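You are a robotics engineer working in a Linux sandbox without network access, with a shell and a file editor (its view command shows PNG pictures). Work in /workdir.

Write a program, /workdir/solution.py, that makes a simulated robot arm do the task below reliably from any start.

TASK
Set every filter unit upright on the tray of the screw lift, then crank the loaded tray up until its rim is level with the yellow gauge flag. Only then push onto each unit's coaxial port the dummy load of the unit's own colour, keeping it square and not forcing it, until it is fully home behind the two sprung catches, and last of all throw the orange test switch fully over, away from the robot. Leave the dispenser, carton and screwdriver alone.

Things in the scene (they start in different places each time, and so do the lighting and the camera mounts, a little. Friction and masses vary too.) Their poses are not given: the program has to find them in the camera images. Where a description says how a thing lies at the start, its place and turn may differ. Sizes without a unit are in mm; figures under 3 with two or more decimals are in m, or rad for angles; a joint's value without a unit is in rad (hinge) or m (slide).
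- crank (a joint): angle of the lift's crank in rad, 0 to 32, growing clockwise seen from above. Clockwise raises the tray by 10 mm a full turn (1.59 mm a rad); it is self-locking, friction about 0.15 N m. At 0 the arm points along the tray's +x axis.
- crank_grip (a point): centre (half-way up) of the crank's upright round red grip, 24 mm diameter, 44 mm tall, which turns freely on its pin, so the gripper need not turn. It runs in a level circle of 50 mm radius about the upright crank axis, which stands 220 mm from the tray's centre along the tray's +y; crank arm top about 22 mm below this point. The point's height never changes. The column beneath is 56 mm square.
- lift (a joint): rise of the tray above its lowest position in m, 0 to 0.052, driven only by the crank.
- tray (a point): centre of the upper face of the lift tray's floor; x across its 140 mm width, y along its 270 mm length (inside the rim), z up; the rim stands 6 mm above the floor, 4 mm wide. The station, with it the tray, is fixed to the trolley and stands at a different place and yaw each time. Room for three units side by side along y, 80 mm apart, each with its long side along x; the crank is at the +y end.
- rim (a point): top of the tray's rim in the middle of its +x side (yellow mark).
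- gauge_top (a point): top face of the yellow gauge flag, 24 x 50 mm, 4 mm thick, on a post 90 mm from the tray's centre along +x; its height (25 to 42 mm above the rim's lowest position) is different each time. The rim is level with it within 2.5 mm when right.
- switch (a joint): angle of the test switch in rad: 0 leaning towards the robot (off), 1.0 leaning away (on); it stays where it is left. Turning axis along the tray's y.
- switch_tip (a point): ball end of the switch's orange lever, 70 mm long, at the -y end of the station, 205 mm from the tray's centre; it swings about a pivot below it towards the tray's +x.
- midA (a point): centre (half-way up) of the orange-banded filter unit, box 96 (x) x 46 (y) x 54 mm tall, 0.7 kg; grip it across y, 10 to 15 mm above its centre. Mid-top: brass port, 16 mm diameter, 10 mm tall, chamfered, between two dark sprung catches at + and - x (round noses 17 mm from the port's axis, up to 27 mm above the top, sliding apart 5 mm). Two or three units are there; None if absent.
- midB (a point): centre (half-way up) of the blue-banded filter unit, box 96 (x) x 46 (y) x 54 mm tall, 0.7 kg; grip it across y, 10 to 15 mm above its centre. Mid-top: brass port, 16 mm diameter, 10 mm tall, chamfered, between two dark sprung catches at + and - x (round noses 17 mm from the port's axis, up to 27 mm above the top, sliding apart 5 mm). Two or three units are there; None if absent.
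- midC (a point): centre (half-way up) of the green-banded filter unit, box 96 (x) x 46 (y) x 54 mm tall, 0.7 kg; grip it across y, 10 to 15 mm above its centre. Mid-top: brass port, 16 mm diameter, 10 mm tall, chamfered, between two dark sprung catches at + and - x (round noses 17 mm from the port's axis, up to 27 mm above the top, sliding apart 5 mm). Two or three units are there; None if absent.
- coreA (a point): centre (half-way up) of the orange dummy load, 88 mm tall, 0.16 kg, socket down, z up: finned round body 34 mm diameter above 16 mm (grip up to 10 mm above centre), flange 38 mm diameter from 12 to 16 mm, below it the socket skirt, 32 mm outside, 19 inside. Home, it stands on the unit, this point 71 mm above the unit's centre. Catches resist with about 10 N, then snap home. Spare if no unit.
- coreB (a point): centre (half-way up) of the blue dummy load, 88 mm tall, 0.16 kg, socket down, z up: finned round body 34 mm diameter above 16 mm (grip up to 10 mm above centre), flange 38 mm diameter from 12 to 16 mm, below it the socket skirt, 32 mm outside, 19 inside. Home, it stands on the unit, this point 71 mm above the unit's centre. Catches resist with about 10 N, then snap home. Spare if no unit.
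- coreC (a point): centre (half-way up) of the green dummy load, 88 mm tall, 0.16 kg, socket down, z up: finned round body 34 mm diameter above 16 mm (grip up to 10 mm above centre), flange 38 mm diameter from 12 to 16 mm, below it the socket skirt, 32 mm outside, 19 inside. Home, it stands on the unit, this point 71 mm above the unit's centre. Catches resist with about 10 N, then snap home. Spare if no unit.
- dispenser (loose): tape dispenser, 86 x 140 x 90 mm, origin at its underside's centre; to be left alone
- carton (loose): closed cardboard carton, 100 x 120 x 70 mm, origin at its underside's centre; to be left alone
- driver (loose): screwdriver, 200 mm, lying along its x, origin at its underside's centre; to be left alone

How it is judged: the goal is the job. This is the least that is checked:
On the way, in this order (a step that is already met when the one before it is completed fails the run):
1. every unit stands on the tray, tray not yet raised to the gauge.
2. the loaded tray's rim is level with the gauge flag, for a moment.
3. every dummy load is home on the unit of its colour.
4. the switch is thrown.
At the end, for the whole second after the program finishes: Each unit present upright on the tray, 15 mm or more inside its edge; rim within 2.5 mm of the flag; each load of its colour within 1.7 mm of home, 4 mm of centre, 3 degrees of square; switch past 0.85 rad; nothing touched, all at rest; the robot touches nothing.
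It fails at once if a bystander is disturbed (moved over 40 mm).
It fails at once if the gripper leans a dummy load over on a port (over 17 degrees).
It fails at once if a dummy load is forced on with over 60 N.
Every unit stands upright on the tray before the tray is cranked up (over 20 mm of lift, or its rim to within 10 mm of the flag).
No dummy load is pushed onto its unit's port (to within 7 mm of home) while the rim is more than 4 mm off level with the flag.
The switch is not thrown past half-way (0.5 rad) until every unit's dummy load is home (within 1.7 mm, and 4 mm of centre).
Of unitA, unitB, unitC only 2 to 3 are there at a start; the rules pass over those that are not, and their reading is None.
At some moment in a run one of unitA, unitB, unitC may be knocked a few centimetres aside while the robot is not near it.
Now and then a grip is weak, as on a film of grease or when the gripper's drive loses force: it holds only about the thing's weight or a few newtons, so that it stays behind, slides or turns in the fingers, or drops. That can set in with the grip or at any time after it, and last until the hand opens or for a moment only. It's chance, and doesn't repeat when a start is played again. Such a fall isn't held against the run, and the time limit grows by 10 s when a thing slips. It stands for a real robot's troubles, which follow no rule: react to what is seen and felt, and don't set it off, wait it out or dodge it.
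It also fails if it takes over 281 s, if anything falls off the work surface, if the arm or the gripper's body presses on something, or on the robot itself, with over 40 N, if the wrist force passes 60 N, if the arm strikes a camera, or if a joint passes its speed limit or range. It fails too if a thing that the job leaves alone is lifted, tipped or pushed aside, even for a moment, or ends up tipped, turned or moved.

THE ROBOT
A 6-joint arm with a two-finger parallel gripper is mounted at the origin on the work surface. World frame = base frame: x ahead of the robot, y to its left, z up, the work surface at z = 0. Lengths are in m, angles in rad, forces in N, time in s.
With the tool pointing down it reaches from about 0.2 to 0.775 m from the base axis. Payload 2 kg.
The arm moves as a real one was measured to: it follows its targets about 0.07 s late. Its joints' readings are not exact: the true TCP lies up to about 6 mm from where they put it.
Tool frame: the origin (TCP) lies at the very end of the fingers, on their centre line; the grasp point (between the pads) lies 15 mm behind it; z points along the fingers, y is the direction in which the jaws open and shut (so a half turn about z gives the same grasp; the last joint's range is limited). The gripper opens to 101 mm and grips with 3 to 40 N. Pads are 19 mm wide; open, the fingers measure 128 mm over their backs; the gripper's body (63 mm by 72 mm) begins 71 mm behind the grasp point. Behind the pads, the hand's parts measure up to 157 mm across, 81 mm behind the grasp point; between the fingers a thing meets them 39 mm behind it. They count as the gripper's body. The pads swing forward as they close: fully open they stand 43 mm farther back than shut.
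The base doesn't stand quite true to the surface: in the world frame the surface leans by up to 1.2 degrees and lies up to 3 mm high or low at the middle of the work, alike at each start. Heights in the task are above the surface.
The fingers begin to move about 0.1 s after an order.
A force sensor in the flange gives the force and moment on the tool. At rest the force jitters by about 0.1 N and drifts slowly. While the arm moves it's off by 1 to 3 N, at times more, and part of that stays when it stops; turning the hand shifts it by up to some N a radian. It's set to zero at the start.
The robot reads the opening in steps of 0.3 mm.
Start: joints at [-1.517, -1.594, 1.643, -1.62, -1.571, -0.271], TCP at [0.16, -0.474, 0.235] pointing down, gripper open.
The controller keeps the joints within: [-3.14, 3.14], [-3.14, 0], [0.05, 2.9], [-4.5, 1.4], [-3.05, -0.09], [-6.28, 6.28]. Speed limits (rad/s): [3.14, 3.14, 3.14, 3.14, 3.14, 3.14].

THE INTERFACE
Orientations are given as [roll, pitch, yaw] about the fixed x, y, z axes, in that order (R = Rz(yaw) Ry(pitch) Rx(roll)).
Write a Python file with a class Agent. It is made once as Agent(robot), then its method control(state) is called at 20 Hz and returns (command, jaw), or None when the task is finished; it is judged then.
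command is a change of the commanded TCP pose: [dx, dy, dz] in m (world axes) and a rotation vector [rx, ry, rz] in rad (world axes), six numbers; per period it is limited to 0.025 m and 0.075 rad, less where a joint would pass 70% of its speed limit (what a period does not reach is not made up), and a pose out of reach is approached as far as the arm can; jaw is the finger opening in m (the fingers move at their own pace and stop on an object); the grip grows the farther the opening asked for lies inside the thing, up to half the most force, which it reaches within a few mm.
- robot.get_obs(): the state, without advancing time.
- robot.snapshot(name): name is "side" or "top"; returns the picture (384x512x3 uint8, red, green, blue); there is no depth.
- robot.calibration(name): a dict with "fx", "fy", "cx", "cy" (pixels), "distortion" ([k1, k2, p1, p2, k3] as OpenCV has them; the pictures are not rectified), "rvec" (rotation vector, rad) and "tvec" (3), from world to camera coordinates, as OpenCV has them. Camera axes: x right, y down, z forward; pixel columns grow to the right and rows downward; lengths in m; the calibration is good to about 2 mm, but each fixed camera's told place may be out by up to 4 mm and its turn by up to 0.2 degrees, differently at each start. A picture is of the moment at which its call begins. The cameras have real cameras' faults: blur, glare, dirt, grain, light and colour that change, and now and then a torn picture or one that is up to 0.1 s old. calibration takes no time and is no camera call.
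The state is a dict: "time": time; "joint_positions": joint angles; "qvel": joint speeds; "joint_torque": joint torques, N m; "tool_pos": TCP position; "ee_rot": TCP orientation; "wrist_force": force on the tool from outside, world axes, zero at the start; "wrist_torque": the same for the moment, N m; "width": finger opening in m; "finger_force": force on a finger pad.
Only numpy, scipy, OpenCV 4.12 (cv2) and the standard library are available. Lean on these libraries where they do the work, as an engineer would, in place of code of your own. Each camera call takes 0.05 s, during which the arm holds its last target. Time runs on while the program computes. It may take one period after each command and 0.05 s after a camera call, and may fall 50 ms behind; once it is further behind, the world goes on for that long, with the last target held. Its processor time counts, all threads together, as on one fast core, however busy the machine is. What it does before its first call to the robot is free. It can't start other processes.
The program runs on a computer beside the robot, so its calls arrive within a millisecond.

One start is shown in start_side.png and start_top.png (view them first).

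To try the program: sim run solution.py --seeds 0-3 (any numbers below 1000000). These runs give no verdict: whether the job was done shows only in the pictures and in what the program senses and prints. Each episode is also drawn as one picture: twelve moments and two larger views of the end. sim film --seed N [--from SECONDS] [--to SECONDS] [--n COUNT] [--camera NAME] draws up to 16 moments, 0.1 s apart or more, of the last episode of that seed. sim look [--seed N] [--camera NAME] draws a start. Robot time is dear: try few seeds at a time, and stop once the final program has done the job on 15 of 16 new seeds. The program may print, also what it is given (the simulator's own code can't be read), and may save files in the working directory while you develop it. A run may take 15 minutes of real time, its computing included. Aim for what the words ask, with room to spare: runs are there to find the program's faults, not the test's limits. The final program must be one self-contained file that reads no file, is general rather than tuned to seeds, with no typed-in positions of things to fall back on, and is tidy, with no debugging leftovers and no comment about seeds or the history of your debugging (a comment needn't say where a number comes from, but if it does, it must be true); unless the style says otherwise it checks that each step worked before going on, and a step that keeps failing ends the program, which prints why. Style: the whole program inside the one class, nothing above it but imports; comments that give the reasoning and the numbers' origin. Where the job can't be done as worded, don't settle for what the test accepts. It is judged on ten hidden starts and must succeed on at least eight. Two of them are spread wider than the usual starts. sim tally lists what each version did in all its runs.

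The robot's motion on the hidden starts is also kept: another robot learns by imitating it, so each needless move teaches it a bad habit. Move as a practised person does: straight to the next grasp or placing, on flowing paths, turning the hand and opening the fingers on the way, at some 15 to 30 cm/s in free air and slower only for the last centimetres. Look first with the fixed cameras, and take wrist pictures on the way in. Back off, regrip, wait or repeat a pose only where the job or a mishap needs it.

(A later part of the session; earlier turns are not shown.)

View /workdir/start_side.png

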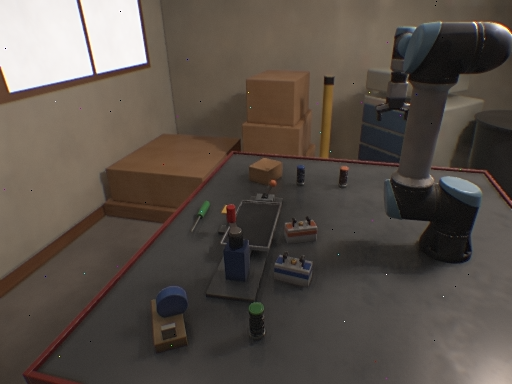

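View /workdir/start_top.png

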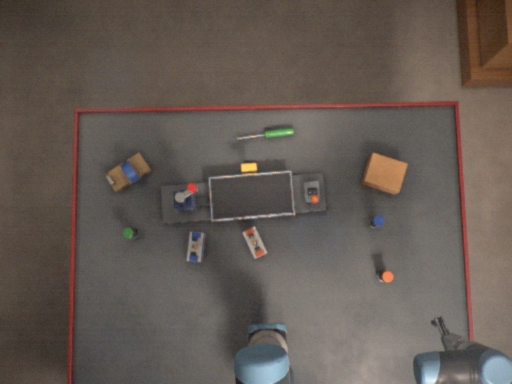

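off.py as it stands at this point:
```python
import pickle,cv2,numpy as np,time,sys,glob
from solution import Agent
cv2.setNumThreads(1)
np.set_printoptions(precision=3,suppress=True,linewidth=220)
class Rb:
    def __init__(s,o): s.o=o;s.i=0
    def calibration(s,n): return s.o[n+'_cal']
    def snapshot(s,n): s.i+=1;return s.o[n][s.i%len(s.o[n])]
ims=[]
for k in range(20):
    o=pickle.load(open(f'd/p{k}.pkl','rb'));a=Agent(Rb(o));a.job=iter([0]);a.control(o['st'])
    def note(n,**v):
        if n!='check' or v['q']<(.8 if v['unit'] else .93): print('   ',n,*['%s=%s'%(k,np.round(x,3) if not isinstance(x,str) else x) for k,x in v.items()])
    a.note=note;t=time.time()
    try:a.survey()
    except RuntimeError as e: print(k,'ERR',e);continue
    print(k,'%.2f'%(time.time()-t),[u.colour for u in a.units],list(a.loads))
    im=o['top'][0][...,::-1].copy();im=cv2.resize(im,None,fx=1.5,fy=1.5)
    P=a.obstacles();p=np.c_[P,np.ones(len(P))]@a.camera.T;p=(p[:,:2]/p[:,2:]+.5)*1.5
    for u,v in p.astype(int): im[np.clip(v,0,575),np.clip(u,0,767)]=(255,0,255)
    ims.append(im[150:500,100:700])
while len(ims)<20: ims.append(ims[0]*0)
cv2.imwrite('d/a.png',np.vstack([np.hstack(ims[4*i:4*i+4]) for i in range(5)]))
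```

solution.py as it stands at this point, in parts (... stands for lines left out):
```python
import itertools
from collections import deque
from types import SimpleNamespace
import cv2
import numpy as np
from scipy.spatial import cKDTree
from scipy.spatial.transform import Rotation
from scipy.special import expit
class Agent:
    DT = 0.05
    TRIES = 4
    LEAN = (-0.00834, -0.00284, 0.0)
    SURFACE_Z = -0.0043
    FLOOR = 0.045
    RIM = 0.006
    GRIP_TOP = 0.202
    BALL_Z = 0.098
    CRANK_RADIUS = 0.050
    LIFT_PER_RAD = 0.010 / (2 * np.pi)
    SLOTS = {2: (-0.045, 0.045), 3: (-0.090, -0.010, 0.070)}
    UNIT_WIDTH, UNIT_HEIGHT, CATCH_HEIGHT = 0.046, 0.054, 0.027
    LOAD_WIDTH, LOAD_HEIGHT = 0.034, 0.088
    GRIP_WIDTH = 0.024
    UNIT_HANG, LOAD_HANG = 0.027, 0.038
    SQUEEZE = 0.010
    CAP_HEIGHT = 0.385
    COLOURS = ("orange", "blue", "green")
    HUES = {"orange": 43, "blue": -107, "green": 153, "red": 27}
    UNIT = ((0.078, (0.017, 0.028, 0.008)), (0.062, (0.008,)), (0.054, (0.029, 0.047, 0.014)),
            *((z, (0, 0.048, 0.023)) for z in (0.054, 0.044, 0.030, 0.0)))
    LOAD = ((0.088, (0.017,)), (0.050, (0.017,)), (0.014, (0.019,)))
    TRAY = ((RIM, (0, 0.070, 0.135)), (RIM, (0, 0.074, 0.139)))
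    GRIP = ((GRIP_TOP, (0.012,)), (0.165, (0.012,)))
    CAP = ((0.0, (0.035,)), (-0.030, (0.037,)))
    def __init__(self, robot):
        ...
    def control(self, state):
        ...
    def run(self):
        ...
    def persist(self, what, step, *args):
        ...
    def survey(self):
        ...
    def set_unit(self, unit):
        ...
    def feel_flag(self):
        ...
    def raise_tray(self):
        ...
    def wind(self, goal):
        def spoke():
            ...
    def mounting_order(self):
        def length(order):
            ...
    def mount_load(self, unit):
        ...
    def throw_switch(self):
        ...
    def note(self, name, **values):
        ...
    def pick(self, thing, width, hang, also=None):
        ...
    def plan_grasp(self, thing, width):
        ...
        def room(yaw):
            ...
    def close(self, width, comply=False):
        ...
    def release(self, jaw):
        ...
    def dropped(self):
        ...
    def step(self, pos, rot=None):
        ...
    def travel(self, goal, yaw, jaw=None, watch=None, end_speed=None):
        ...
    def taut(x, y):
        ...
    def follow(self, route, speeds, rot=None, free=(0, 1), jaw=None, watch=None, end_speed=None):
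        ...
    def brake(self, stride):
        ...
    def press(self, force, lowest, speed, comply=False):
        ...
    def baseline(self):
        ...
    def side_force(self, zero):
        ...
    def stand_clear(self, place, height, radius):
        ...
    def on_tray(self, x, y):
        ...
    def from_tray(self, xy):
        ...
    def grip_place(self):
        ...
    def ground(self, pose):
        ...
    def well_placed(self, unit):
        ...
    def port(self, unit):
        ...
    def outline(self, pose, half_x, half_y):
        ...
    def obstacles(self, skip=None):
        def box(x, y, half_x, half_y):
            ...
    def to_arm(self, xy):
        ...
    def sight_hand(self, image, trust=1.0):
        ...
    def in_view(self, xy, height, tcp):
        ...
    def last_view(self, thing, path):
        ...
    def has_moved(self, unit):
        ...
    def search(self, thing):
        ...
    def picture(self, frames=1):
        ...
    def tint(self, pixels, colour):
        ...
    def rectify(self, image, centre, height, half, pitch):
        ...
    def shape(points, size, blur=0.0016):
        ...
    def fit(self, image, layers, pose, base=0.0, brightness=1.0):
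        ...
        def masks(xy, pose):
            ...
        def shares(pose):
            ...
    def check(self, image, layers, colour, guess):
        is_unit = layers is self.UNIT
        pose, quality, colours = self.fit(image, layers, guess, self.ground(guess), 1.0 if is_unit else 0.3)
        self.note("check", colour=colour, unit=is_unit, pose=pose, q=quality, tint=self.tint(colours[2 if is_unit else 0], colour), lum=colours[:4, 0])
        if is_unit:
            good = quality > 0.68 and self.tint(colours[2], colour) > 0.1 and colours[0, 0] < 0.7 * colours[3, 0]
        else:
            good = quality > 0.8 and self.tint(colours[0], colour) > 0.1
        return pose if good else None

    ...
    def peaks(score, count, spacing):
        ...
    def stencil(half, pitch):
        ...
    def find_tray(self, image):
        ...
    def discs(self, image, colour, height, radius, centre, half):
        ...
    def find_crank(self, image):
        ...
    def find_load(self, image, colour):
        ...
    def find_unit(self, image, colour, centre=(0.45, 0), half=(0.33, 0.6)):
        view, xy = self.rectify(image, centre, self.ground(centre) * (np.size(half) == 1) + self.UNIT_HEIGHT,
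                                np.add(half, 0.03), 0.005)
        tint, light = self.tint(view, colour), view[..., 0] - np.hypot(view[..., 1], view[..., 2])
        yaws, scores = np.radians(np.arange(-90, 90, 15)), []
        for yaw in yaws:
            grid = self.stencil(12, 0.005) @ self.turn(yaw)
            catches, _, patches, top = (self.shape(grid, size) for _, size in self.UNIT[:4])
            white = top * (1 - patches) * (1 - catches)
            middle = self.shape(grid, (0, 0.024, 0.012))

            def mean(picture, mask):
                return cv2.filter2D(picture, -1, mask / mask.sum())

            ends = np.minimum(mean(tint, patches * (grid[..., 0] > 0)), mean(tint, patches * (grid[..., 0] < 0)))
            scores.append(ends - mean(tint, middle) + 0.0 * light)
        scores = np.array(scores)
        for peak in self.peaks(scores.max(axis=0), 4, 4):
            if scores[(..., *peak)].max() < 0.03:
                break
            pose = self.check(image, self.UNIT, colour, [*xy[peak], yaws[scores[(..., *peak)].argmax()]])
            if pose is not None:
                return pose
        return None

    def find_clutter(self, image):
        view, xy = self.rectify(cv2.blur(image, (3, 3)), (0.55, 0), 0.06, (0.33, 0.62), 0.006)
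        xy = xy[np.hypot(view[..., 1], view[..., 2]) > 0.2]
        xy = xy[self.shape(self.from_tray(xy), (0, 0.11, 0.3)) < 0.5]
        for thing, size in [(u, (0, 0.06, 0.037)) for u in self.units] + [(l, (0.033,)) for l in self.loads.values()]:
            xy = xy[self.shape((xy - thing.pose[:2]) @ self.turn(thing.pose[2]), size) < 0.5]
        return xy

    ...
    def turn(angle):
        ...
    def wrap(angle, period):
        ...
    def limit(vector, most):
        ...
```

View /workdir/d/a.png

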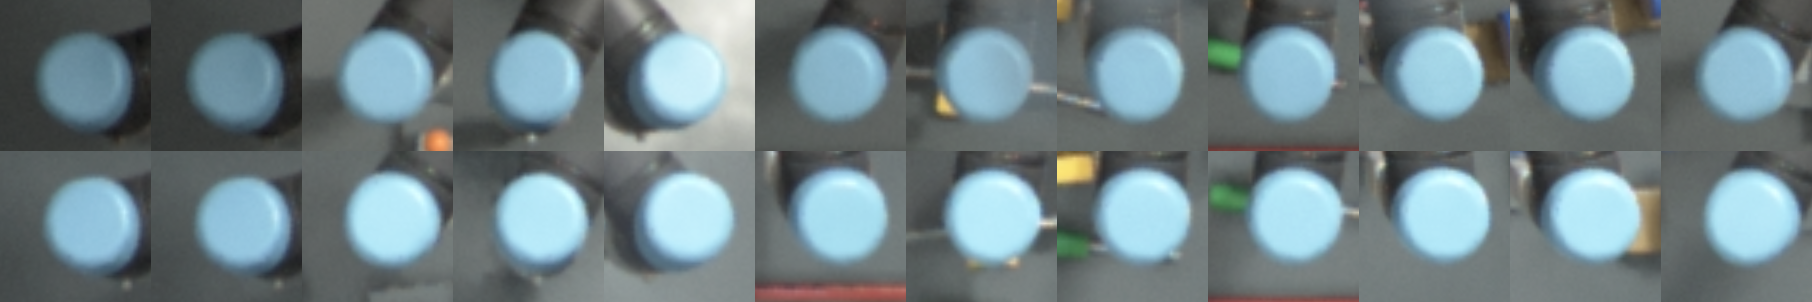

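```bash
cd /workdir; sed -i 's/isinstance(x,str)/isinstance(x,(str,bool))/' off.py; OMP_NUM_THREADS=1 python3 off.py
```

View /workdir/d/a.png

```text
    cap tcp=[ 0.16  -0.476  0.235] offset=[0.001 0.   ] q=0.904
    tray score=0.552 q=0.724 pose=[ 0.634  0.037 -0.119] d=[ 0.     0.001 -0.014]
    grip r=0.051 q=0.964
    check colour=blue unit=True pose=[0.615 0.446 0.191] q=0.558 tint=1.033 lum=[1.157 1.134 1.435 1.109]
0 0.50 ['green', 'orange', 'blue'] ['orange', 'blue', 'green']
    cap tcp=[ 0.16  -0.476  0.235] offset=[-0.001  0.008] q=0.918
    tray score=0.548 q=0.803 pose=[0.623 0.011 0.107] d=[ 0.001 -0.001  0.002]
    grip r=0.05 q=0.969
1 0.49 ['blue', 'orange'] ['orange', 'blue', 'green']
    cap tcp=[ 0.16  -0.476  0.235] offset=[ 0.003 -0.003] q=0.875
    tray score=0.492 q=0.619 pose=[ 0.609 -0.039  0.017] d=[-0.001  0.001  0.017]
    grip r=0.048 q=0.97
    check colour=green unit=True pose=[ 0.809 -0.069  1.221] q=0.372 tint=0.026 lum=[1.074 1.043 1.076 1.063]
    check colour=green unit=True pose=[ 0.819 -0.099 -0.15 ] q=0.016 tint=0.016 lum=[1.044 1.108 1.098 1.081]
2 0.51 ['green', 'blue', 'orange'] ['orange', 'blue', 'green']
    cap tcp=[ 0.16  -0.476  0.235] offset=[ 0.005 -0.   ] q=0.822
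    tray score=0.576 q=0.532 pose=[ 0.608  0.061 -0.098] d=[-0.002 -0.003  0.006]
    grip r=0.048 q=0.959
    check colour=green unit=True pose=[ 0.814 -0.027 -0.   ] q=0.508 tint=0.049 lum=[1.124 1.086 1.033 1.106]
    check colour=green unit=True pose=[ 0.817 -0.05  -0.027] q=0.623 tint=0.002 lum=[1.114 1.105 1.031 1.101]
    check colour=green unit=True pose=[ 0.816 -0.077 -0.088] q=0.63 tint=0.041 lum=[1.113 1.095 0.99  1.093]
    check colour=green unit=True pose=[0.489 0.365 0.416] q=0.786 tint=0.481 lum=[0.612 1.517 1.211 2.216]
3 0.57 ['orange', 'blue', 'green'] ['orange', 'blue', 'green']
    cap tcp=[ 0.16  -0.476  0.235] offset=[-0.     0.003] q=0.909
    tray score=0.514 q=0.711 pose=[ 0.607  0.051 -0.059] d=[ 0.001 -0.001 -0.007]
    grip r=0.049 q=0.977
    check colour=orange unit=True pose=[ 0.534 -0.182  0.612] q=0.252 tint=0.784 lum=[0.983 1.095 1.21  0.923]
    check colour=green unit=True pose=[ 0.814 -0.069 -0.049] q=0.122 tint=0.71 lum=[0.928 1.028 1.15  1.009]
    check colour=green unit=True pose=[ 0.813 -0.045 -0.5  ] q=0.045 tint=0.664 lum=[0.937 1.019 1.136 1.001]
    check colour=green unit=True pose=[ 0.81  -0.025  0.62 ] q=0.041 tint=0.433 lum=[0.94  1.004 1.077 0.995]
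    check colour=blue unit=False pose=[0.464 0.491 0.   ] q=0.873 tint=0.433 lum=[0.496 0.224 0.251 0.419]
4 0.56 ['blue', 'green', 'orange'] ['orange', 'blue', 'green']
    cap tcp=[ 0.16  -0.476  0.235] offset=[-0.003  0.002] q=0.956
    tray score=0.734 q=0.687 pose=[ 0.622 -0.056 -0.106] d=[ 0.    -0.    -0.001]
    grip r=0.05 q=0.98
    check colour=green unit=True pose=[0.812 0.029 0.091] q=0.275 tint=0.533 lum=[0.824 1.091 1.221 1.009]
    check colour=green unit=True pose=[ 0.805  0.009 -0.493] q=0.165 tint=0.383 lum=[0.781 0.957 1.259 0.983]
    check colour=green unit=True pose=[ 0.809 -0.01  -0.467] q=0.143 tint=0.376 lum=[0.81  0.986 1.311 1.002]
5 0.54 ['green', 'blue', 'orange'] ['orange', 'blue', 'green']
    cap tcp=[ 0.16  -0.476  0.235] offset=[-0.    -0.003] q=0.905
    tray score=0.605 q=0.685 pose=[ 0.559  0.059 -0.025] d=[ 0.001 -0.001  0.028]
    grip r=0.051 q=0.965
    check colour=orange unit=True pose=[ 0.696  0.409 -1.346] q=0.327 tint=0.508 lum=[1.033 1.186 1.467 1.133]
    check colour=orange unit=True pose=[ 0.676  0.405 -1.328] q=0.367 tint=0.507 lum=[1.044 1.797 1.477 1.247]
    check colour=orange unit=True pose=[0.662 0.335 0.744] q=0.52 tint=1.19 lum=[1.365 0.967 1.436 0.967]
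    check colour=orange unit=True pose=[0.66  0.335 0.815] q=0.515 tint=1.185 lum=[1.353 0.954 1.449 0.998]
    check colour=green unit=False pose=[0.34  0.294 0.   ] q=0.912 tint=0.69 lum=[0.373 0.161 0.216 0.296]
6 0.58 ['blue', 'green'] ['orange', 'blue', 'green']
    cap tcp=[ 0.16  -0.476  0.235] offset=[ 0.001 -0.005] q=0.897
    tray score=0.648 q=0.779 pose=[ 0.61  -0.057 -0.064] d=[-0.    -0.001 -0.012]
    grip r=0.05 q=0.98
    check colour=blue unit=True pose=[ 0.488 -0.465 -0.349] q=0.782 tint=0.681 lum=[0.327 1.134 0.915 1.587]
    check colour=green unit=True pose=[0.817 0.021 0.085] q=0.458 tint=0.385 lum=[1.383 1.384 1.47  1.374]
    check colour=green unit=True pose=[ 0.816  0.001 -0.531] q=0.197 tint=0.184 lum=[1.347 1.356 1.406 1.365]
    check colour=green unit=True pose=[0.815 0.042 0.145] q=0.389 tint=0.091 lum=[1.411 1.427 1.418 1.414]
    check colour=green unit=True pose=[ 0.82  -0.018 -0.002] q=0.338 tint=0.198 lum=[1.319 1.364 1.448 1.344]
7 0.54 ['blue', 'orange'] ['orange', 'blue', 'green']
    cap tcp=[ 0.16  -0.476  0.235] offset=[ 0.    -0.003] q=0.95
    tray score=0.659 q=0.726 pose=[0.622 0.064 0.063] d=[-0.    0.    0.01]
    grip r=0.049 q=0.977
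8 0.45 ['green', 'orange', 'blue'] ['orange', 'blue', 'green']
    cap tcp=[ 0.16  -0.476  0.235] offset=[0.006 0.002] q=0.841
    tray score=0.47 q=0.723 pose=[0.591 0.016 0.063] d=[ 0.001 -0.     0.011]
    grip r=0.05 q=0.974
    check colour=blue unit=False pose=[0.46  0.335 0.   ] q=0.909 tint=0.421 lum=[0.412 0.199 0.198 0.323]
    check colour=green unit=False pose=[0.394 0.284 0.   ] q=0.913 tint=0.367 lum=[0.396 0.2   0.184 0.325]
9 0.48 ['orange', 'green', 'blue'] ['orange', 'blue', 'green']
    cap tcp=[ 0.16  -0.476  0.235] offset=[-0.004 -0.006] q=0.324
    tray score=0.378 q=0.72 pose=[ 0.615  0.094 -0.113] d=[ 0.001  0.002 -0.008]
    grip r=0.05 q=0.931
    check colour=orange unit=True pose=[ 0.651  0.499 -1.597] q=0.381 tint=0.26 lum=[1.03  1.161 1.221 1.087]
    check colour=orange unit=True pose=[ 0.63   0.498 -1.544] q=0.486 tint=0.264 lum=[1.107 1.263 1.248 1.11 ]
    check colour=orange unit=True pose=[ 0.661  0.502 -1.502] q=0.452 tint=0.236 lum=[1.014 1.013 1.21  1.041]
    check colour=orange unit=True pose=[ 0.658 -0.433 -0.106] q=0.781 tint=0.212 lum=[1.329 1.33  1.282 1.336]
10 ERR fewer than two filter units are to be seen
    cap tcp=[ 0.16  -0.476  0.235] offset=[0.    0.002] q=0.926
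    tray score=0.57 q=0.757 pose=[ 0.582 -0.049 -0.092] d=[ 0.    -0.001  0.013]
    grip r=0.051 q=0.96
    check colour=blue unit=True pose=[ 0.139  0.05  -0.032] q=0.337 tint=0.235 lum=[0.654 1.262 1.051 1.068]
    check colour=blue unit=True pose=[ 0.147  0.026 -0.482] q=0.304 tint=0.152 lum=[0.912 1.064 0.931 1.026]
    check colour=blue unit=True pose=[ 0.132  0.068 -0.359] q=0.351 tint=0.181 lum=[0.651 1.293 0.835 1.13 ]
    check colour=blue unit=True pose=[ 0.143 -0.007 -0.353] q=0.309 tint=0.169 lum=[0.716 0.838 0.758 0.881]
    check colour=green unit=True pose=[0.814 0.042 0.118] q=0.269 tint=0.003 lum=[1.051 1.058 0.996 1.048]
11 0.57 ['orange', 'green'] ['orange', 'blue', 'green']
    cap tcp=[ 0.16  -0.476  0.235] offset=[0.005 0.004] q=0.933
    tray score=0.612 q=0.627 pose=[ 0.602 -0.076 -0.084] d=[ 0.    -0.     0.021]
    grip r=0.05 q=0.979
    check colour=orange unit=True pose=[ 0.668  0.417 -1.664] q=0.395 tint=0.368 lum=[0.941 1.197 1.151 1.02 ]
    check colour=orange unit=True pose=[ 0.652  0.41  -1.35 ] q=0.384 tint=0.372 lum=[0.927 1.18  1.136 1.034]
    check colour=orange unit=True pose=[ 0.679  0.421 -0.957] q=0.371 tint=0.333 lum=[0.992 0.916 1.118 0.994]
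    check colour=orange unit=True pose=[ 0.637  0.404 -1.486] q=0.378 tint=0.212 lum=[0.941 0.946 0.806 0.871]
12 0.55 ['green', 'blue'] ['orange', 'blue', 'green']
    cap tcp=[ 0.16  -0.476  0.235] offset=[0.003 0.   ] q=0.855
    tray score=0.567 q=0.602 pose=[ 0.614  0.016 -0.059] d=[ 0.    -0.    -0.007]
    grip r=0.048 q=0.969
    check colour=blue unit=True pose=[ 0.576  0.429 -0.061] q=0.443 tint=0.222 lum=[1.622 1.946 1.229 1.869]
    check colour=blue unit=True pose=[ 0.138  0.056 -0.084] q=0.437 tint=0.246 lum=[0.853 1.458 1.234 1.154]
    check colour=blue unit=True pose=[0.145 0.003 0.056] q=0.328 tint=0.232 lum=[0.977 0.916 1.117 1.006]
    check colour=blue unit=True pose=[0.144 0.032 0.388] q=0.327 tint=0.252 lum=[1.04  1.295 1.219 1.199]
    check colour=green unit=True pose=[ 0.814 -0.045 -0.475] q=0.101 tint=0.558 lum=[0.909 1.021 1.056 0.967]
    check colour=green unit=True pose=[ 0.816 -0.068 -0.088] q=0.221 tint=0.658 lum=[0.909 0.987 1.044 0.956]
    check colour=green unit=True pose=[ 0.812 -0.024  0.58 ] q=0.077 tint=0.464 lum=[0.921 1.017 1.028 0.977]
    check colour=green unit=True pose=[ 0.824 -0.007  0.096] q=0.109 tint=0.107 lum=[0.962 1.008 1.007 0.996]
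13 ERR fewer than two filter units are to be seen
    cap tcp=[ 0.16  -0.476  0.235] offset=[0.004 0.002] q=0.916
    tray score=0.547 q=0.729 pose=[ 0.61   0.003 -0.11 ] d=[ 0.    -0.001 -0.005]
    grip r=0.05 q=0.966
    check colour=green unit=True pose=[ 0.813 -0.023 -0.095] q=0.337 tint=0.591 lum=[1.189 1.251 1.144 1.217]
    check colour=green unit=True pose=[ 0.81  -0.004  0.584] q=0.113 tint=0.139 lum=[1.181 1.208 1.154 1.195]
    check colour=green unit=True pose=[ 0.821  0.012 -0.759] q=0.042 tint=0.125 lum=[1.144 1.216 1.172 1.18 ]
    check colour=green unit=True pose=[ 0.812 -0.038 -0.114] q=0.114 tint=0.015 lum=[1.226 1.267 1.236 1.25 ]
14 0.54 ['blue', 'orange'] ['orange', 'blue', 'green']
    cap tcp=[ 0.16  -0.476  0.235] offset=[0.003 0.001] q=0.895
    tray score=0.476 q=0.674 pose=[ 0.621 -0.014  0.089] d=[-0.001  0.002 -0.015]
    grip r=0.05 q=0.968
    check colour=orange unit=True pose=[ 0.434 -0.327 -0.226] q=0.372 tint=1.189 lum=[0.842 0.709 1.525 0.979]
15 0.51 ['orange', 'green', 'blue'] ['orange', 'blue', 'green']
    cap tcp=[ 0.16  -0.476  0.235] offset=[-0.    -0.005] q=0.954
    tray score=0.493 q=0.691 pose=[ 0.619  0.037 -0.037] d=[0.001 0.001 0.015]
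    grip r=0.05 q=0.962
    check colour=green unit=True pose=[ 0.817 -0.013  0.053] q=0.336 tint=0.088 lum=[1.134 1.13  1.059 1.12 ]
    check colour=green unit=True pose=[ 0.817 -0.038 -0.029] q=0.536 tint=0.012 lum=[1.152 1.112 1.07  1.126]
16 0.55 ['blue', 'orange', 'green'] ['orange', 'blue', 'green']
    cap tcp=[ 0.16  -0.476  0.235] offset=[-0.004  0.002] q=0.918
    tray score=0.563 q=0.706 pose=[ 0.574 -0.08  -0.036] d=[-0.    -0.     0.016]
    grip r=0.049 q=0.978
    check colour=blue unit=True pose=[0.141 0.043 0.089] q=0.357 tint=0.159 lum=[1.06  1.395 0.81  1.168]
    check colour=blue unit=True pose=[ 0.136  0.008 -0.382] q=0.302 tint=0.198 lum=[0.858 0.832 0.767 0.894]
    check colour=blue unit=True pose=[0.131 0.056 0.445] q=0.325 tint=0.156 lum=[0.635 1.582 0.752 1.154]
    check colour=blue unit=True pose=[ 0.134 -0.016 -0.15 ] q=0.313 tint=0.173 lum=[0.565 0.812 0.75  0.746]
17 0.56 ['green', 'orange'] ['orange', 'blue', 'green']
    cap tcp=[ 0.16  -0.476  0.235] offset=[0.001 0.004] q=0.93
    tray score=0.553 q=0.72 pose=[ 0.63  -0.016 -0.101] d=[0.    0.    0.004]
    grip r=0.05 q=0.903
    check colour=blue unit=True pose=[ 0.145 -0.005 -0.252] q=0.341 tint=0.171 lum=[0.752 0.871 0.846 0.882]
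    check colour=blue unit=True pose=[ 0.142 -0.021  0.039] q=0.274 tint=0.17 lum=[0.72  0.882 0.848 0.888]
    check colour=blue unit=True pose=[ 0.148  0.02  -0.345] q=0.388 tint=0.168 lum=[0.885 0.924 0.855 0.918]
    check colour=blue unit=True pose=[ 0.148  0.042 -0.336] q=0.274 tint=0.155 lum=[0.78  0.915 0.857 0.927]
18 0.54 ['green', 'orange'] ['orange', 'blue', 'green']
    cap tcp=[ 0.16  -0.476  0.235] offset=[0.008 0.003] q=0.954
    tray score=0.646 q=0.718 pose=[ 0.631 -0.02  -0.101] d=[0.001 0.    0.003]
    grip r=0.05 q=0.974
19 0.48 ['blue', 'green', 'orange'] ['orange', 'blue', 'green']
```

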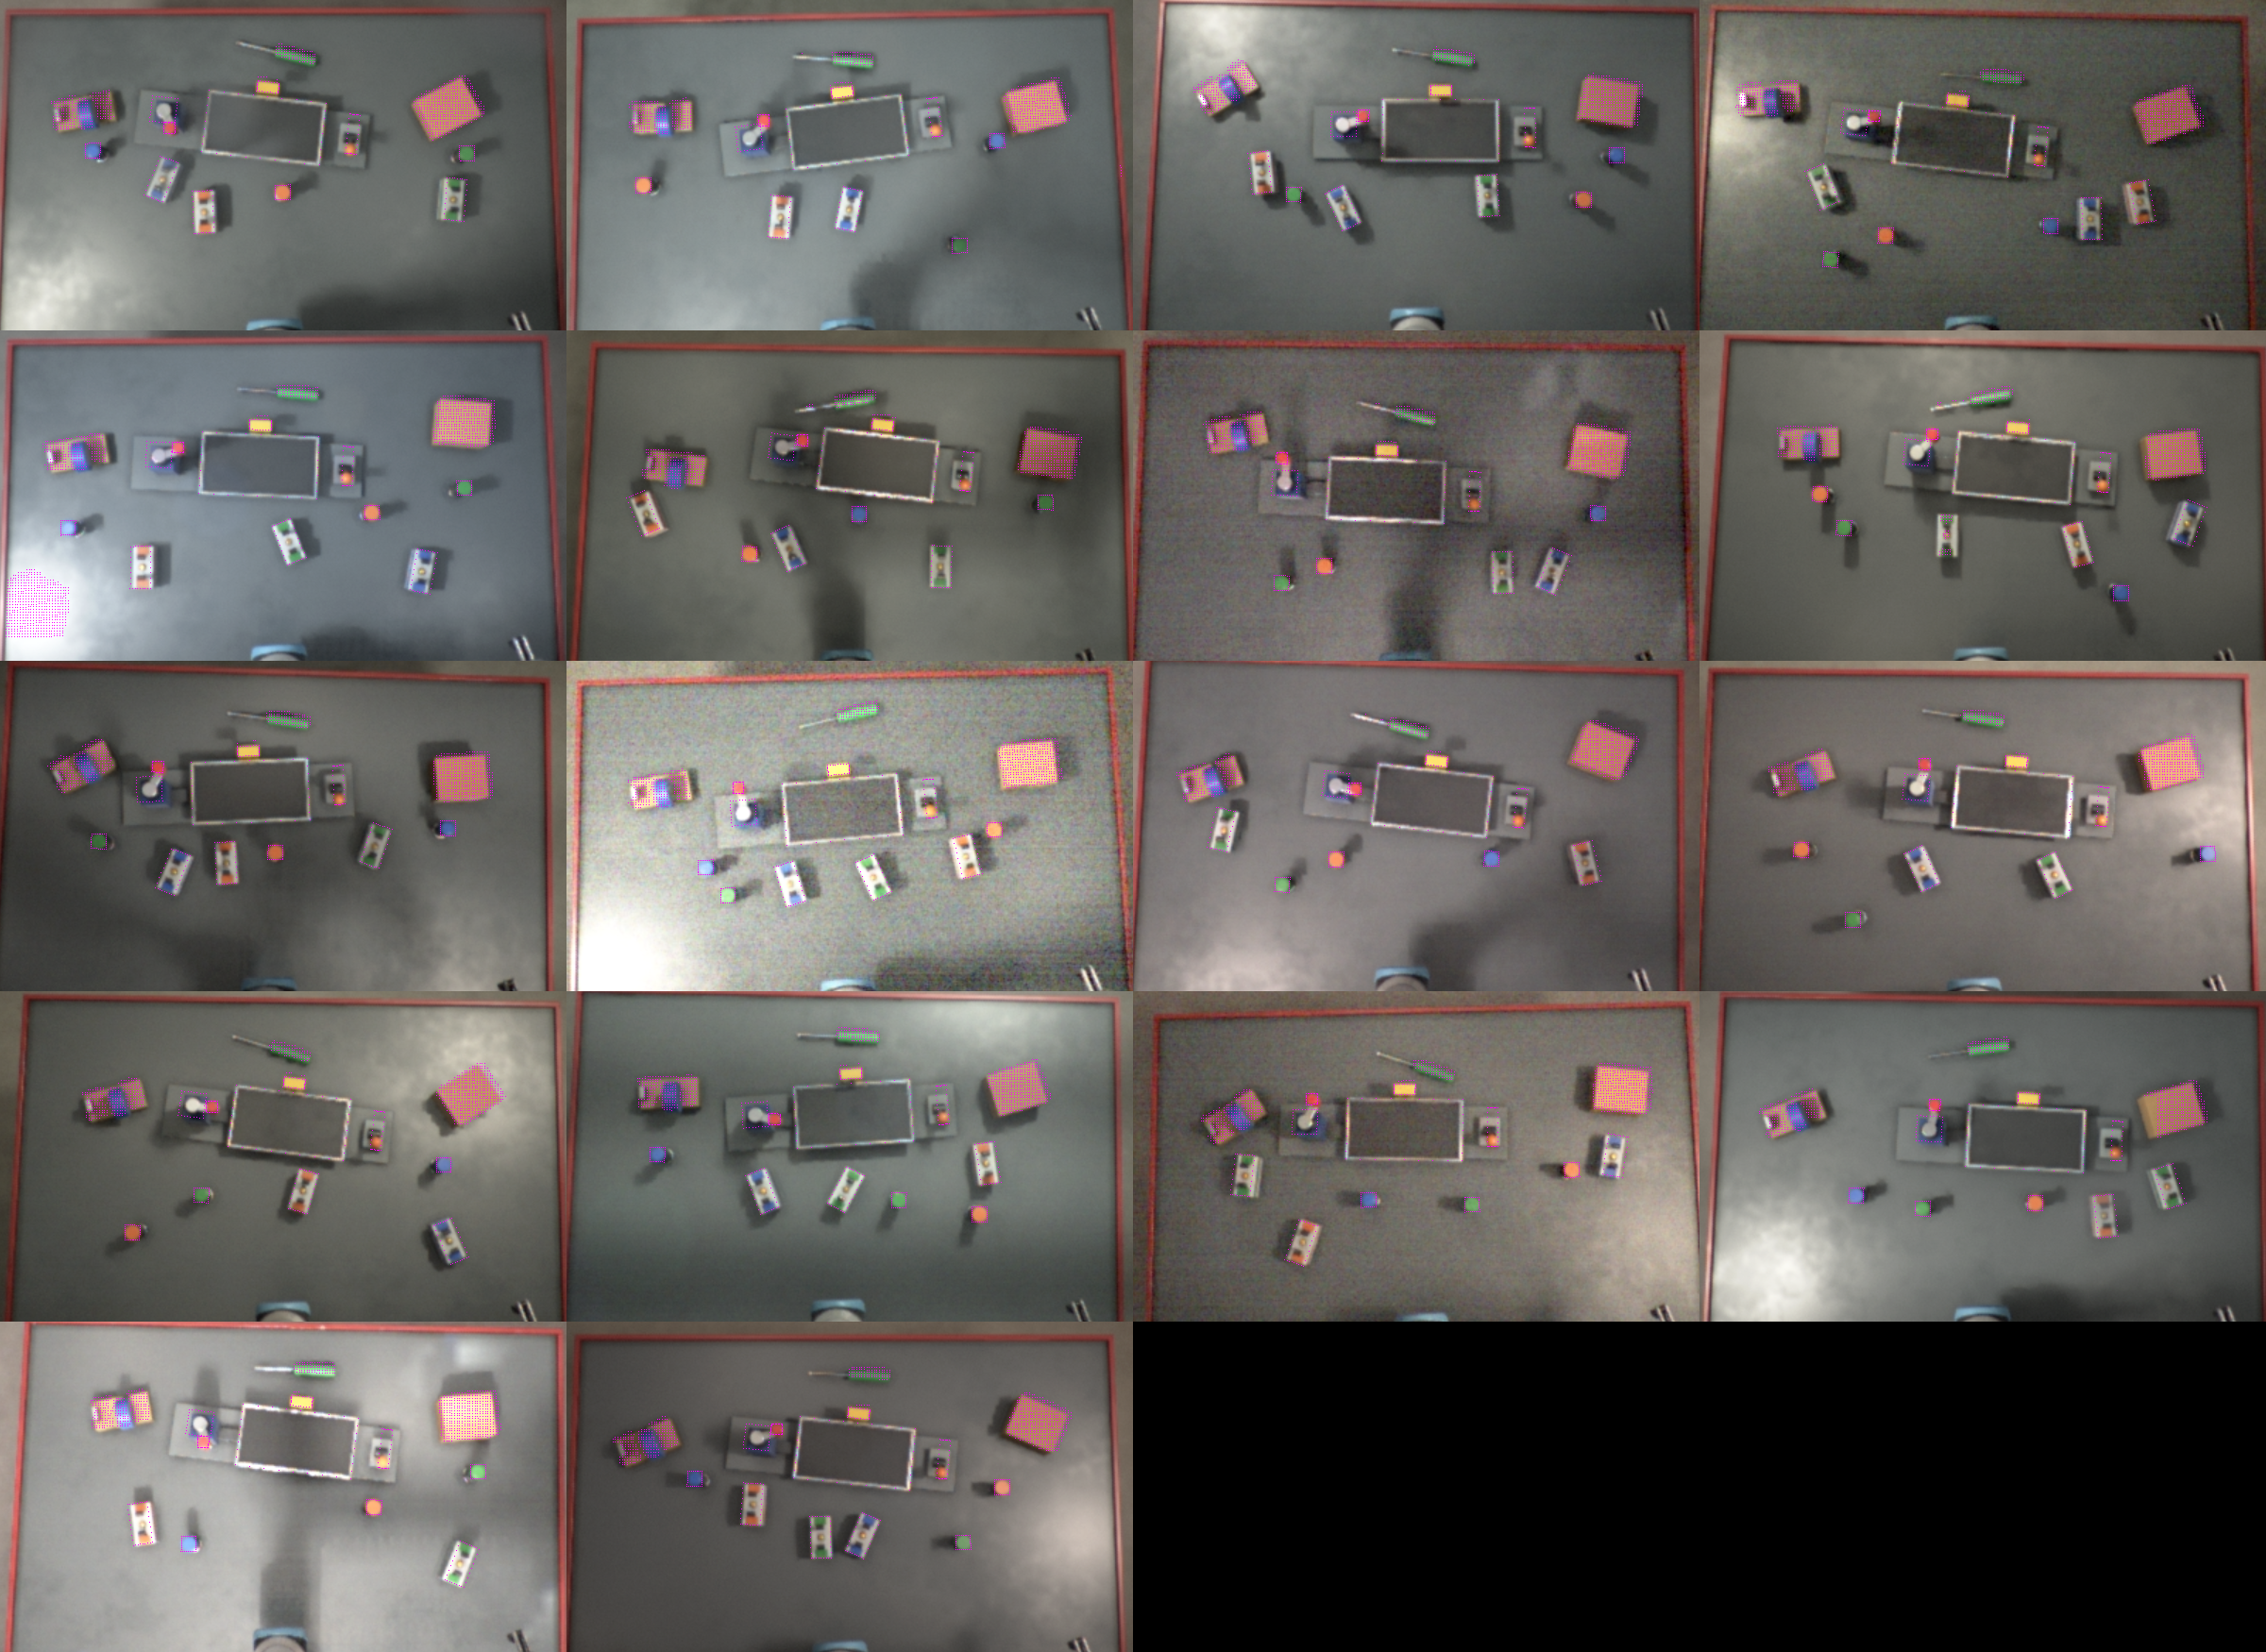

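```bash
cd /workdir; python3 - <<'E'
s=open('solution.py').read()
a=s.index("        tint, light = self.tint(view, colour)");b=s.index("    def find_clutter")
s=s[:a]+'''        tint, light = self.tint(view, colour), view[..., 0] - 0.5 * np.hypot(view[..., 1], view[..., 2])
        yaws, scores = np.radians(np.arange(-90, 90, 12)), []
        for yaw in yaws:
            grid = self.stencil(11, 0.005) @ self.turn(yaw)
            catches, port, patches, top = (self.shape(grid, size, 0.002) for _, size in self.UNIT[:4])
            scores.append(np.minimum(self.correlate(tint, patches, top),
                                     self.correlate(light, top - catches - 0.6 * (patches + port), top)))
        scores = np.array(scores)
        for peak in self.peaks(scores.max(axis=0), 4, 4):
            self.note("cand", colour=colour, s=scores[(..., *peak)].max())
            if scores[(..., *peak)].max() < 0.25:
                break
            pose = self.check(image, self.UNIT, colour, [*xy[peak], yaws[scores[(..., *peak)].argmax()]])
            if pose is not None:
                return pose
        return None

    @staticmethod
    def correlate(picture, pattern, window):
        window = window / window.sum()
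        pattern = pattern - (pattern * window).sum()
        variance = cv2.filter2D(picture ** 2, -1, window) - cv2.filter2D(picture, -1, window) ** 2
        return cv2.filter2D(picture, -1, pattern * window) / np.sqrt((variance + 1e-3) * (pattern ** 2 * window).sum())

'''+s[b:]
open('solution.py','w').write(s)
E
OMP_NUM_THREADS=1 python3 off.py | grep -v -e 'cap ' -e 'tray s' -e 'grip r' | sed 's/    cand colour=//' | awk '/^[a-z]/{printf "%s; ",$0;next}{print}'
```

```text
orange s=0.75; blue s=0.681; green s=0.699; 0 0.83 ['green', 'orange', 'blue'] ['orange', 'blue', 'green']
orange s=0.774; blue s=0.76; green s=0.378;     check colour=green unit=True pose=[ 0.749 -0.074  0.805] q=0.167 tint=0.055 lum=[0.961 1.106 0.729 1.012]
green s=0.363;     check colour=green unit=True pose=[ 0.786  0.073 -1.615] q=0.008 tint=0.016 lum=[0.909 0.975 0.932 1.052]
green s=0.341;     check colour=green unit=True pose=[ 0.744  0.051 -0.548] q=0.288 tint=0.018 lum=[1.08  1.078 0.772 1.061]
green s=0.328;     check colour=green unit=True pose=[ 0.761  0.06  -1.218] q=0.049 tint=0.008 lum=[0.998 1.088 0.978 1.065]
1 0.89 ['blue', 'orange'] ['orange', 'blue', 'green']
orange s=0.73; blue s=0.76; green s=0.763; 2 0.82 ['green', 'blue', 'orange'] ['orange', 'blue', 'green']
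orange s=0.691; blue s=0.661; green s=0.659;     check colour=green unit=True pose=[0.489 0.365 0.421] q=0.796 tint=0.479 lum=[0.641 1.54  1.189 2.222]
3 0.84 ['orange', 'blue', 'green'] ['orange', 'blue', 'green']
orange s=0.696; blue s=0.636; green s=0.781;     check colour=blue unit=False pose=[0.464 0.491 0.   ] q=0.873 tint=0.433 lum=[0.496 0.224 0.251 0.419]
4 0.82 ['blue', 'green', 'orange'] ['orange', 'blue', 'green']
orange s=0.666; blue s=0.683; green s=0.654; 5 0.83 ['green', 'blue', 'orange'] ['orange', 'blue', 'green']
orange s=0.453;     check colour=orange unit=True pose=[ 0.592  0.319 -0.01 ] q=0.237 tint=0.0 lum=[1.107 0.809 0.961 1.417]
orange s=0.435;     check colour=orange unit=True pose=[ 0.368  0.242 -1.23 ] q=0.265 tint=1.211 lum=[0.914 1.181 1.396 1.111]
orange s=0.421;     check colour=orange unit=True pose=[ 0.389  0.247 -1.686] q=0.186 tint=0.322 lum=[0.957 1.138 0.879 1.107]
orange s=0.364;     check colour=orange unit=True pose=[ 0.627  0.343 -1.419] q=0.33 tint=0.875 lum=[0.877 0.879 1.303 1.054]
blue s=0.722; green s=0.724;     check colour=green unit=True pose=[ 0.37  -0.214  0.034] q=0.799 tint=0.442 lum=[0.495 1.208 0.846 1.589]
    check colour=green unit=False pose=[0.34  0.294 0.   ] q=0.912 tint=0.69 lum=[0.373 0.161 0.216 0.296]
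6 0.89 ['blue', 'green'] ['orange', 'blue', 'green']
orange s=0.807; blue s=0.622;     check colour=blue unit=True pose=[ 0.488 -0.465 -0.349] q=0.778 tint=0.681 lum=[0.326 1.134 0.915 1.587]
green s=0.765; 7 0.82 ['blue', 'orange', 'green'] ['orange', 'blue', 'green']
orange s=0.795; blue s=0.721; green s=0.813; 8 0.80 ['green', 'orange', 'blue'] ['orange', 'blue', 'green']
orange s=0.685; blue s=0.773; green s=0.729;     check colour=blue unit=False pose=[0.46  0.335 0.   ] q=0.909 tint=0.421 lum=[0.412 0.199 0.198 0.323]
    check colour=green unit=False pose=[0.394 0.284 0.   ] q=0.913 tint=0.367 lum=[0.396 0.2   0.184 0.325]
9 0.83 ['orange', 'green', 'blue'] ['orange', 'blue', 'green']
orange s=0.464;     check colour=orange unit=True pose=[ 0.552 -0.106 -0.063] q=0.433 tint=0.0 lum=[1.292 1.349 1.159 1.358]
orange s=0.412;     check colour=orange unit=True pose=[ 0.548 -0.08  -0.938] q=0.387 tint=0.072 lum=[1.357 1.293 1.213 1.325]
orange s=0.379;     check colour=orange unit=True pose=[ 0.543 -0.123  0.399] q=0.285 tint=0.0 lum=[1.37  1.366 1.184 1.351]
orange s=0.363; blue s=0.734; green s=0.603;     check colour=green unit=True pose=[ 0.415 -0.101  0.097] q=0.778 tint=0.122 lum=[0.793 1.156 0.989 1.338]
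10 0.86 ['blue', 'green'] ['orange', 'blue', 'green']
orange s=0.705; blue s=0.415;     check colour=blue unit=True pose=[ 0.508 -0.2    0.134] q=0.233 tint=0.074 lum=[0.768 1.114 0.744 1.031]
blue s=0.41;     check colour=blue unit=True pose=[ 0.411 -0.211  0.281] q=0.06 tint=0.198 lum=[0.934 0.988 0.943 0.977]
blue s=0.403;     check colour=blue unit=True pose=[ 0.56   0.227 -0.685] q=0.148 tint=0.078 lum=[1.217 1.28  1.082 1.238]
blue s=0.398;     check colour=blue unit=True pose=[ 0.499 -0.172  0.357] q=0.225 tint=0.075 lum=[0.891 1.563 0.806 1.006]
green s=0.703; 11 0.87 ['orange', 'green'] ['orange', 'blue', 'green']
orange s=0.486;     check colour=orange unit=True pose=[ 0.661  0.152 -0.718] q=0.272 tint=0.256 lum=[0.76  1.218 0.863 1.445]
orange s=0.439;     check colour=orange unit=True pose=[ 0.658  0.138 -0.161] q=0.446 tint=0.425 lum=[1.446 2.161 1.173 1.24 ]
orange s=0.393;     check colour=orange unit=True pose=[0.665 0.116 0.663] q=0.231 tint=0.211 lum=[1.247 1.155 0.77  1.116]
orange s=0.354;     check colour=orange unit=True pose=[ 0.765 -0.534 -0.764] q=0.644 tint=0.212 lum=[1.373 1.404 1.429 1.387]
blue s=0.723; green s=0.745; 12 0.88 ['green', 'blue'] ['orange', 'blue', 'green']
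orange s=0.747; blue s=0.4;     check colour=blue unit=True pose=[0.144 0.041 0.491] q=0.44 tint=0.233 lum=[0.91  1.4   1.173 1.235]
blue s=0.389;     check colour=blue unit=True pose=[0.571 0.423 0.014] q=0.442 tint=0.089 lum=[1.702 1.984 1.152 1.849]
blue s=0.382;     check colour=blue unit=True pose=[ 0.703  0.433 -0.345] q=0.359 tint=0.283 lum=[1.639 1.729 1.422 1.598]
blue s=0.364;     check colour=blue unit=True pose=[0.643 0.256 0.024] q=0.409 tint=0.118 lum=[1.553 3.235 1.177 1.846]
green s=0.711; 13 0.91 ['orange', 'green'] ['orange', 'blue', 'green']
orange s=0.782; blue s=0.669; green s=0.446;     check colour=green unit=True pose=[ 0.816 -0.016 -0.116] q=0.311 tint=0.577 lum=[1.183 1.239 1.14  1.205]
green s=0.441;     check colour=green unit=True pose=[0.786 0.082 1.282] q=0.091 tint=0.0 lum=[0.78  0.982 0.975 1.151]
green s=0.402;     check colour=green unit=True pose=[0.8   0.009 0.053] q=0.091 tint=0.033 lum=[1.271 1.081 0.921 1.149]
green s=0.365;     check colour=green unit=True pose=[ 0.81  -0.033 -0.178] q=0.314 tint=0.614 lum=[1.2   1.267 1.16  1.229]
14 0.88 ['blue', 'orange'] ['orange', 'blue', 'green']
orange s=0.761; blue s=0.707; green s=0.779; 15 0.83 ['orange', 'green', 'blue'] ['orange', 'blue', 'green']
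orange s=0.693; blue s=0.696; green s=0.693; 16 0.85 ['blue', 'orange', 'green'] ['orange', 'blue', 'green']
orange s=0.692; blue s=0.382;     check colour=blue unit=True pose=[ 0.547  0.199 -1.162] q=0.151 tint=0.066 lum=[1.185 1.275 1.097 1.258]
blue s=0.38;     check colour=blue unit=True pose=[ 0.536  0.189 -0.753] q=0.158 tint=0.063 lum=[1.215 1.288 1.094 1.242]
blue s=0.376;     check colour=blue unit=True pose=[ 0.58   0.493 -0.832] q=0.438 tint=0.689 lum=[1.503 1.569 1.316 1.186]
blue s=0.369;     check colour=blue unit=True pose=[ 0.122 -0.011 -0.661] q=0.459 tint=0.098 lum=[0.721 0.788 0.404 0.724]
green s=0.731; 17 0.88 ['green', 'orange'] ['orange', 'blue', 'green']
orange s=0.694; blue s=0.418;     check colour=blue unit=True pose=[ 0.612  0.253 -0.532] q=0.143 tint=0.061 lum=[1.135 1.137 0.901 1.137]
blue s=0.415;     check colour=blue unit=True pose=[ 0.67   0.434 -0.493] q=0.327 tint=0.288 lum=[1.316 1.286 0.93  1.197]
blue s=0.403;     check colour=blue unit=True pose=[ 0.132  0.073 -0.429] q=0.473 tint=0.136 lum=[0.659 1.141 0.762 1.017]
blue s=0.401;     check colour=blue unit=True pose=[ 0.626  0.268 -1.06 ] q=0.222 tint=0.071 lum=[1.022 1.172 0.913 1.143]
green s=0.732; 18 0.83 ['green', 'orange'] ['orange', 'blue', 'green']
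orange s=0.727; blue s=0.743; green s=0.784; 19 0.78 ['blue', 'green', 'orange'] ['orange', 'blue', 'green']
```

```bash
cd /workdir; sed -i 's/self.tint(colours\[2\], colour) > 0.1 /self.tint(colours[2], colour) > 0.06 /; s/.max() < 0.25:/.max() < 0.42:/' solution.py
cat > tail.py <<'E'


import pickle, traceback
Base = Agent
class Tap:
    def __init__(s, r, a): s.r = r; s.a = a
    def __getattr__(s, n): return getattr(s.r, n)
    def snapshot(s, n):
        im = s.r.snapshot(n); s.a.pics.append((s.a.t, n, s.a.tcp.copy(), im)); return im
class Agent(Base):
    QUIET = ('check', 'cand', 'grip', 'tray')
    def __init__(s, r):
        s.log = []; s.pics = []; s.notes = []; s.raw = r; s.t = 0
        Base.__init__(s, Tap(r, s))
        s.key = '%06d' % int(abs(r.calibration('top')['tvec'][2]) * 1e8 % 1e6)
    def note(s, n, **v):
        v = {k: np.array(x) if isinstance(x, np.ndarray) else x for k, x in v.items()}
        s.notes.append((s.t, n, v))
        if n not in s.QUIET:
            print('%.1f' % s.t, n, *['%s=%s' % (k, x if x is None or isinstance(x, (str, bool)) else np.round(np.array(x) * (1 if k in ('q', 'f', 'yaw', 'crank') else 1e3), 2 if k in ('q','yaw') else 1)) for k, x in v.items()])
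    def control(s, st):
        s.t = st['time']
        try: out = Base.control(s, st)
        except Exception: print(traceback.format_exc()); out = None
        g, names = s.job, []
        while g is not None and hasattr(g, 'gi_code'): names.append(g.gi_code.co_name); g = g.gi_yieldfrom
        s.log.append(dict(st, cmd=s.pos.copy(), tcp=s.tcp, jaw=s.jaw, tag='/'.join(names[2:])))
        if out is None:
            end = {n: s.raw.snapshot(n) for n in ('top', 'side')}
            pickle.dump(dict(log=s.log, pics=s.pics, notes=s.notes, end=end, cal={n: s.raw.calibration(n) for n in end}), open('/workdir/d/r%s.pkl' % s.key, 'wb'))
            print('key', s.key)
        return out
E
cat solution.py tail.py > dev.py; sim run dev.py --seeds 0
```

```text
seed 0: ran (1.83 s, 0.28 s of it while the program computed)
  peaks (forces smoothed over 0.04 s; joint_speed as a share of its limit): {'wrist_N': 0.02, 'joint_speed': 0.0}
  printed:
    0.0 cap tcp=[ 160.2 -475.8  234.9] offset=[1.2 0.2] q=0.9
    Traceback (most recent call last):
      File "/workdir/dev.py", line 731, in control
        try: out = Base.control(s, st)
                   ~~~~~~~~~~~~^^^^^^^
      File "/workdir/dev.py", line 67, in control
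        return next(self.job), self.jaw
               ~~~~^^^^^^^^^^
      File "/workdir/dev.py", line 77, in run
        self.survey()
        ~~~~~~~~~~~^^
      File "/workdir/dev.py", line 107, in survey
        pose = self.find_unit(image, colour)
      File "/workdir/dev.py", line 673, in find_unit
        self.note("cand", colour=colour, s=scores[(..., *peak)].max())
        ~~~~~~~~~^^^^^^^^^^^^^^^^^^^^^^^^^^^^^^^^^^^^^^^^^^^^^^^^^^^^^
    TypeError: Agent.note() got multiple values for argument 's'
    
    key 844910
1 run
```

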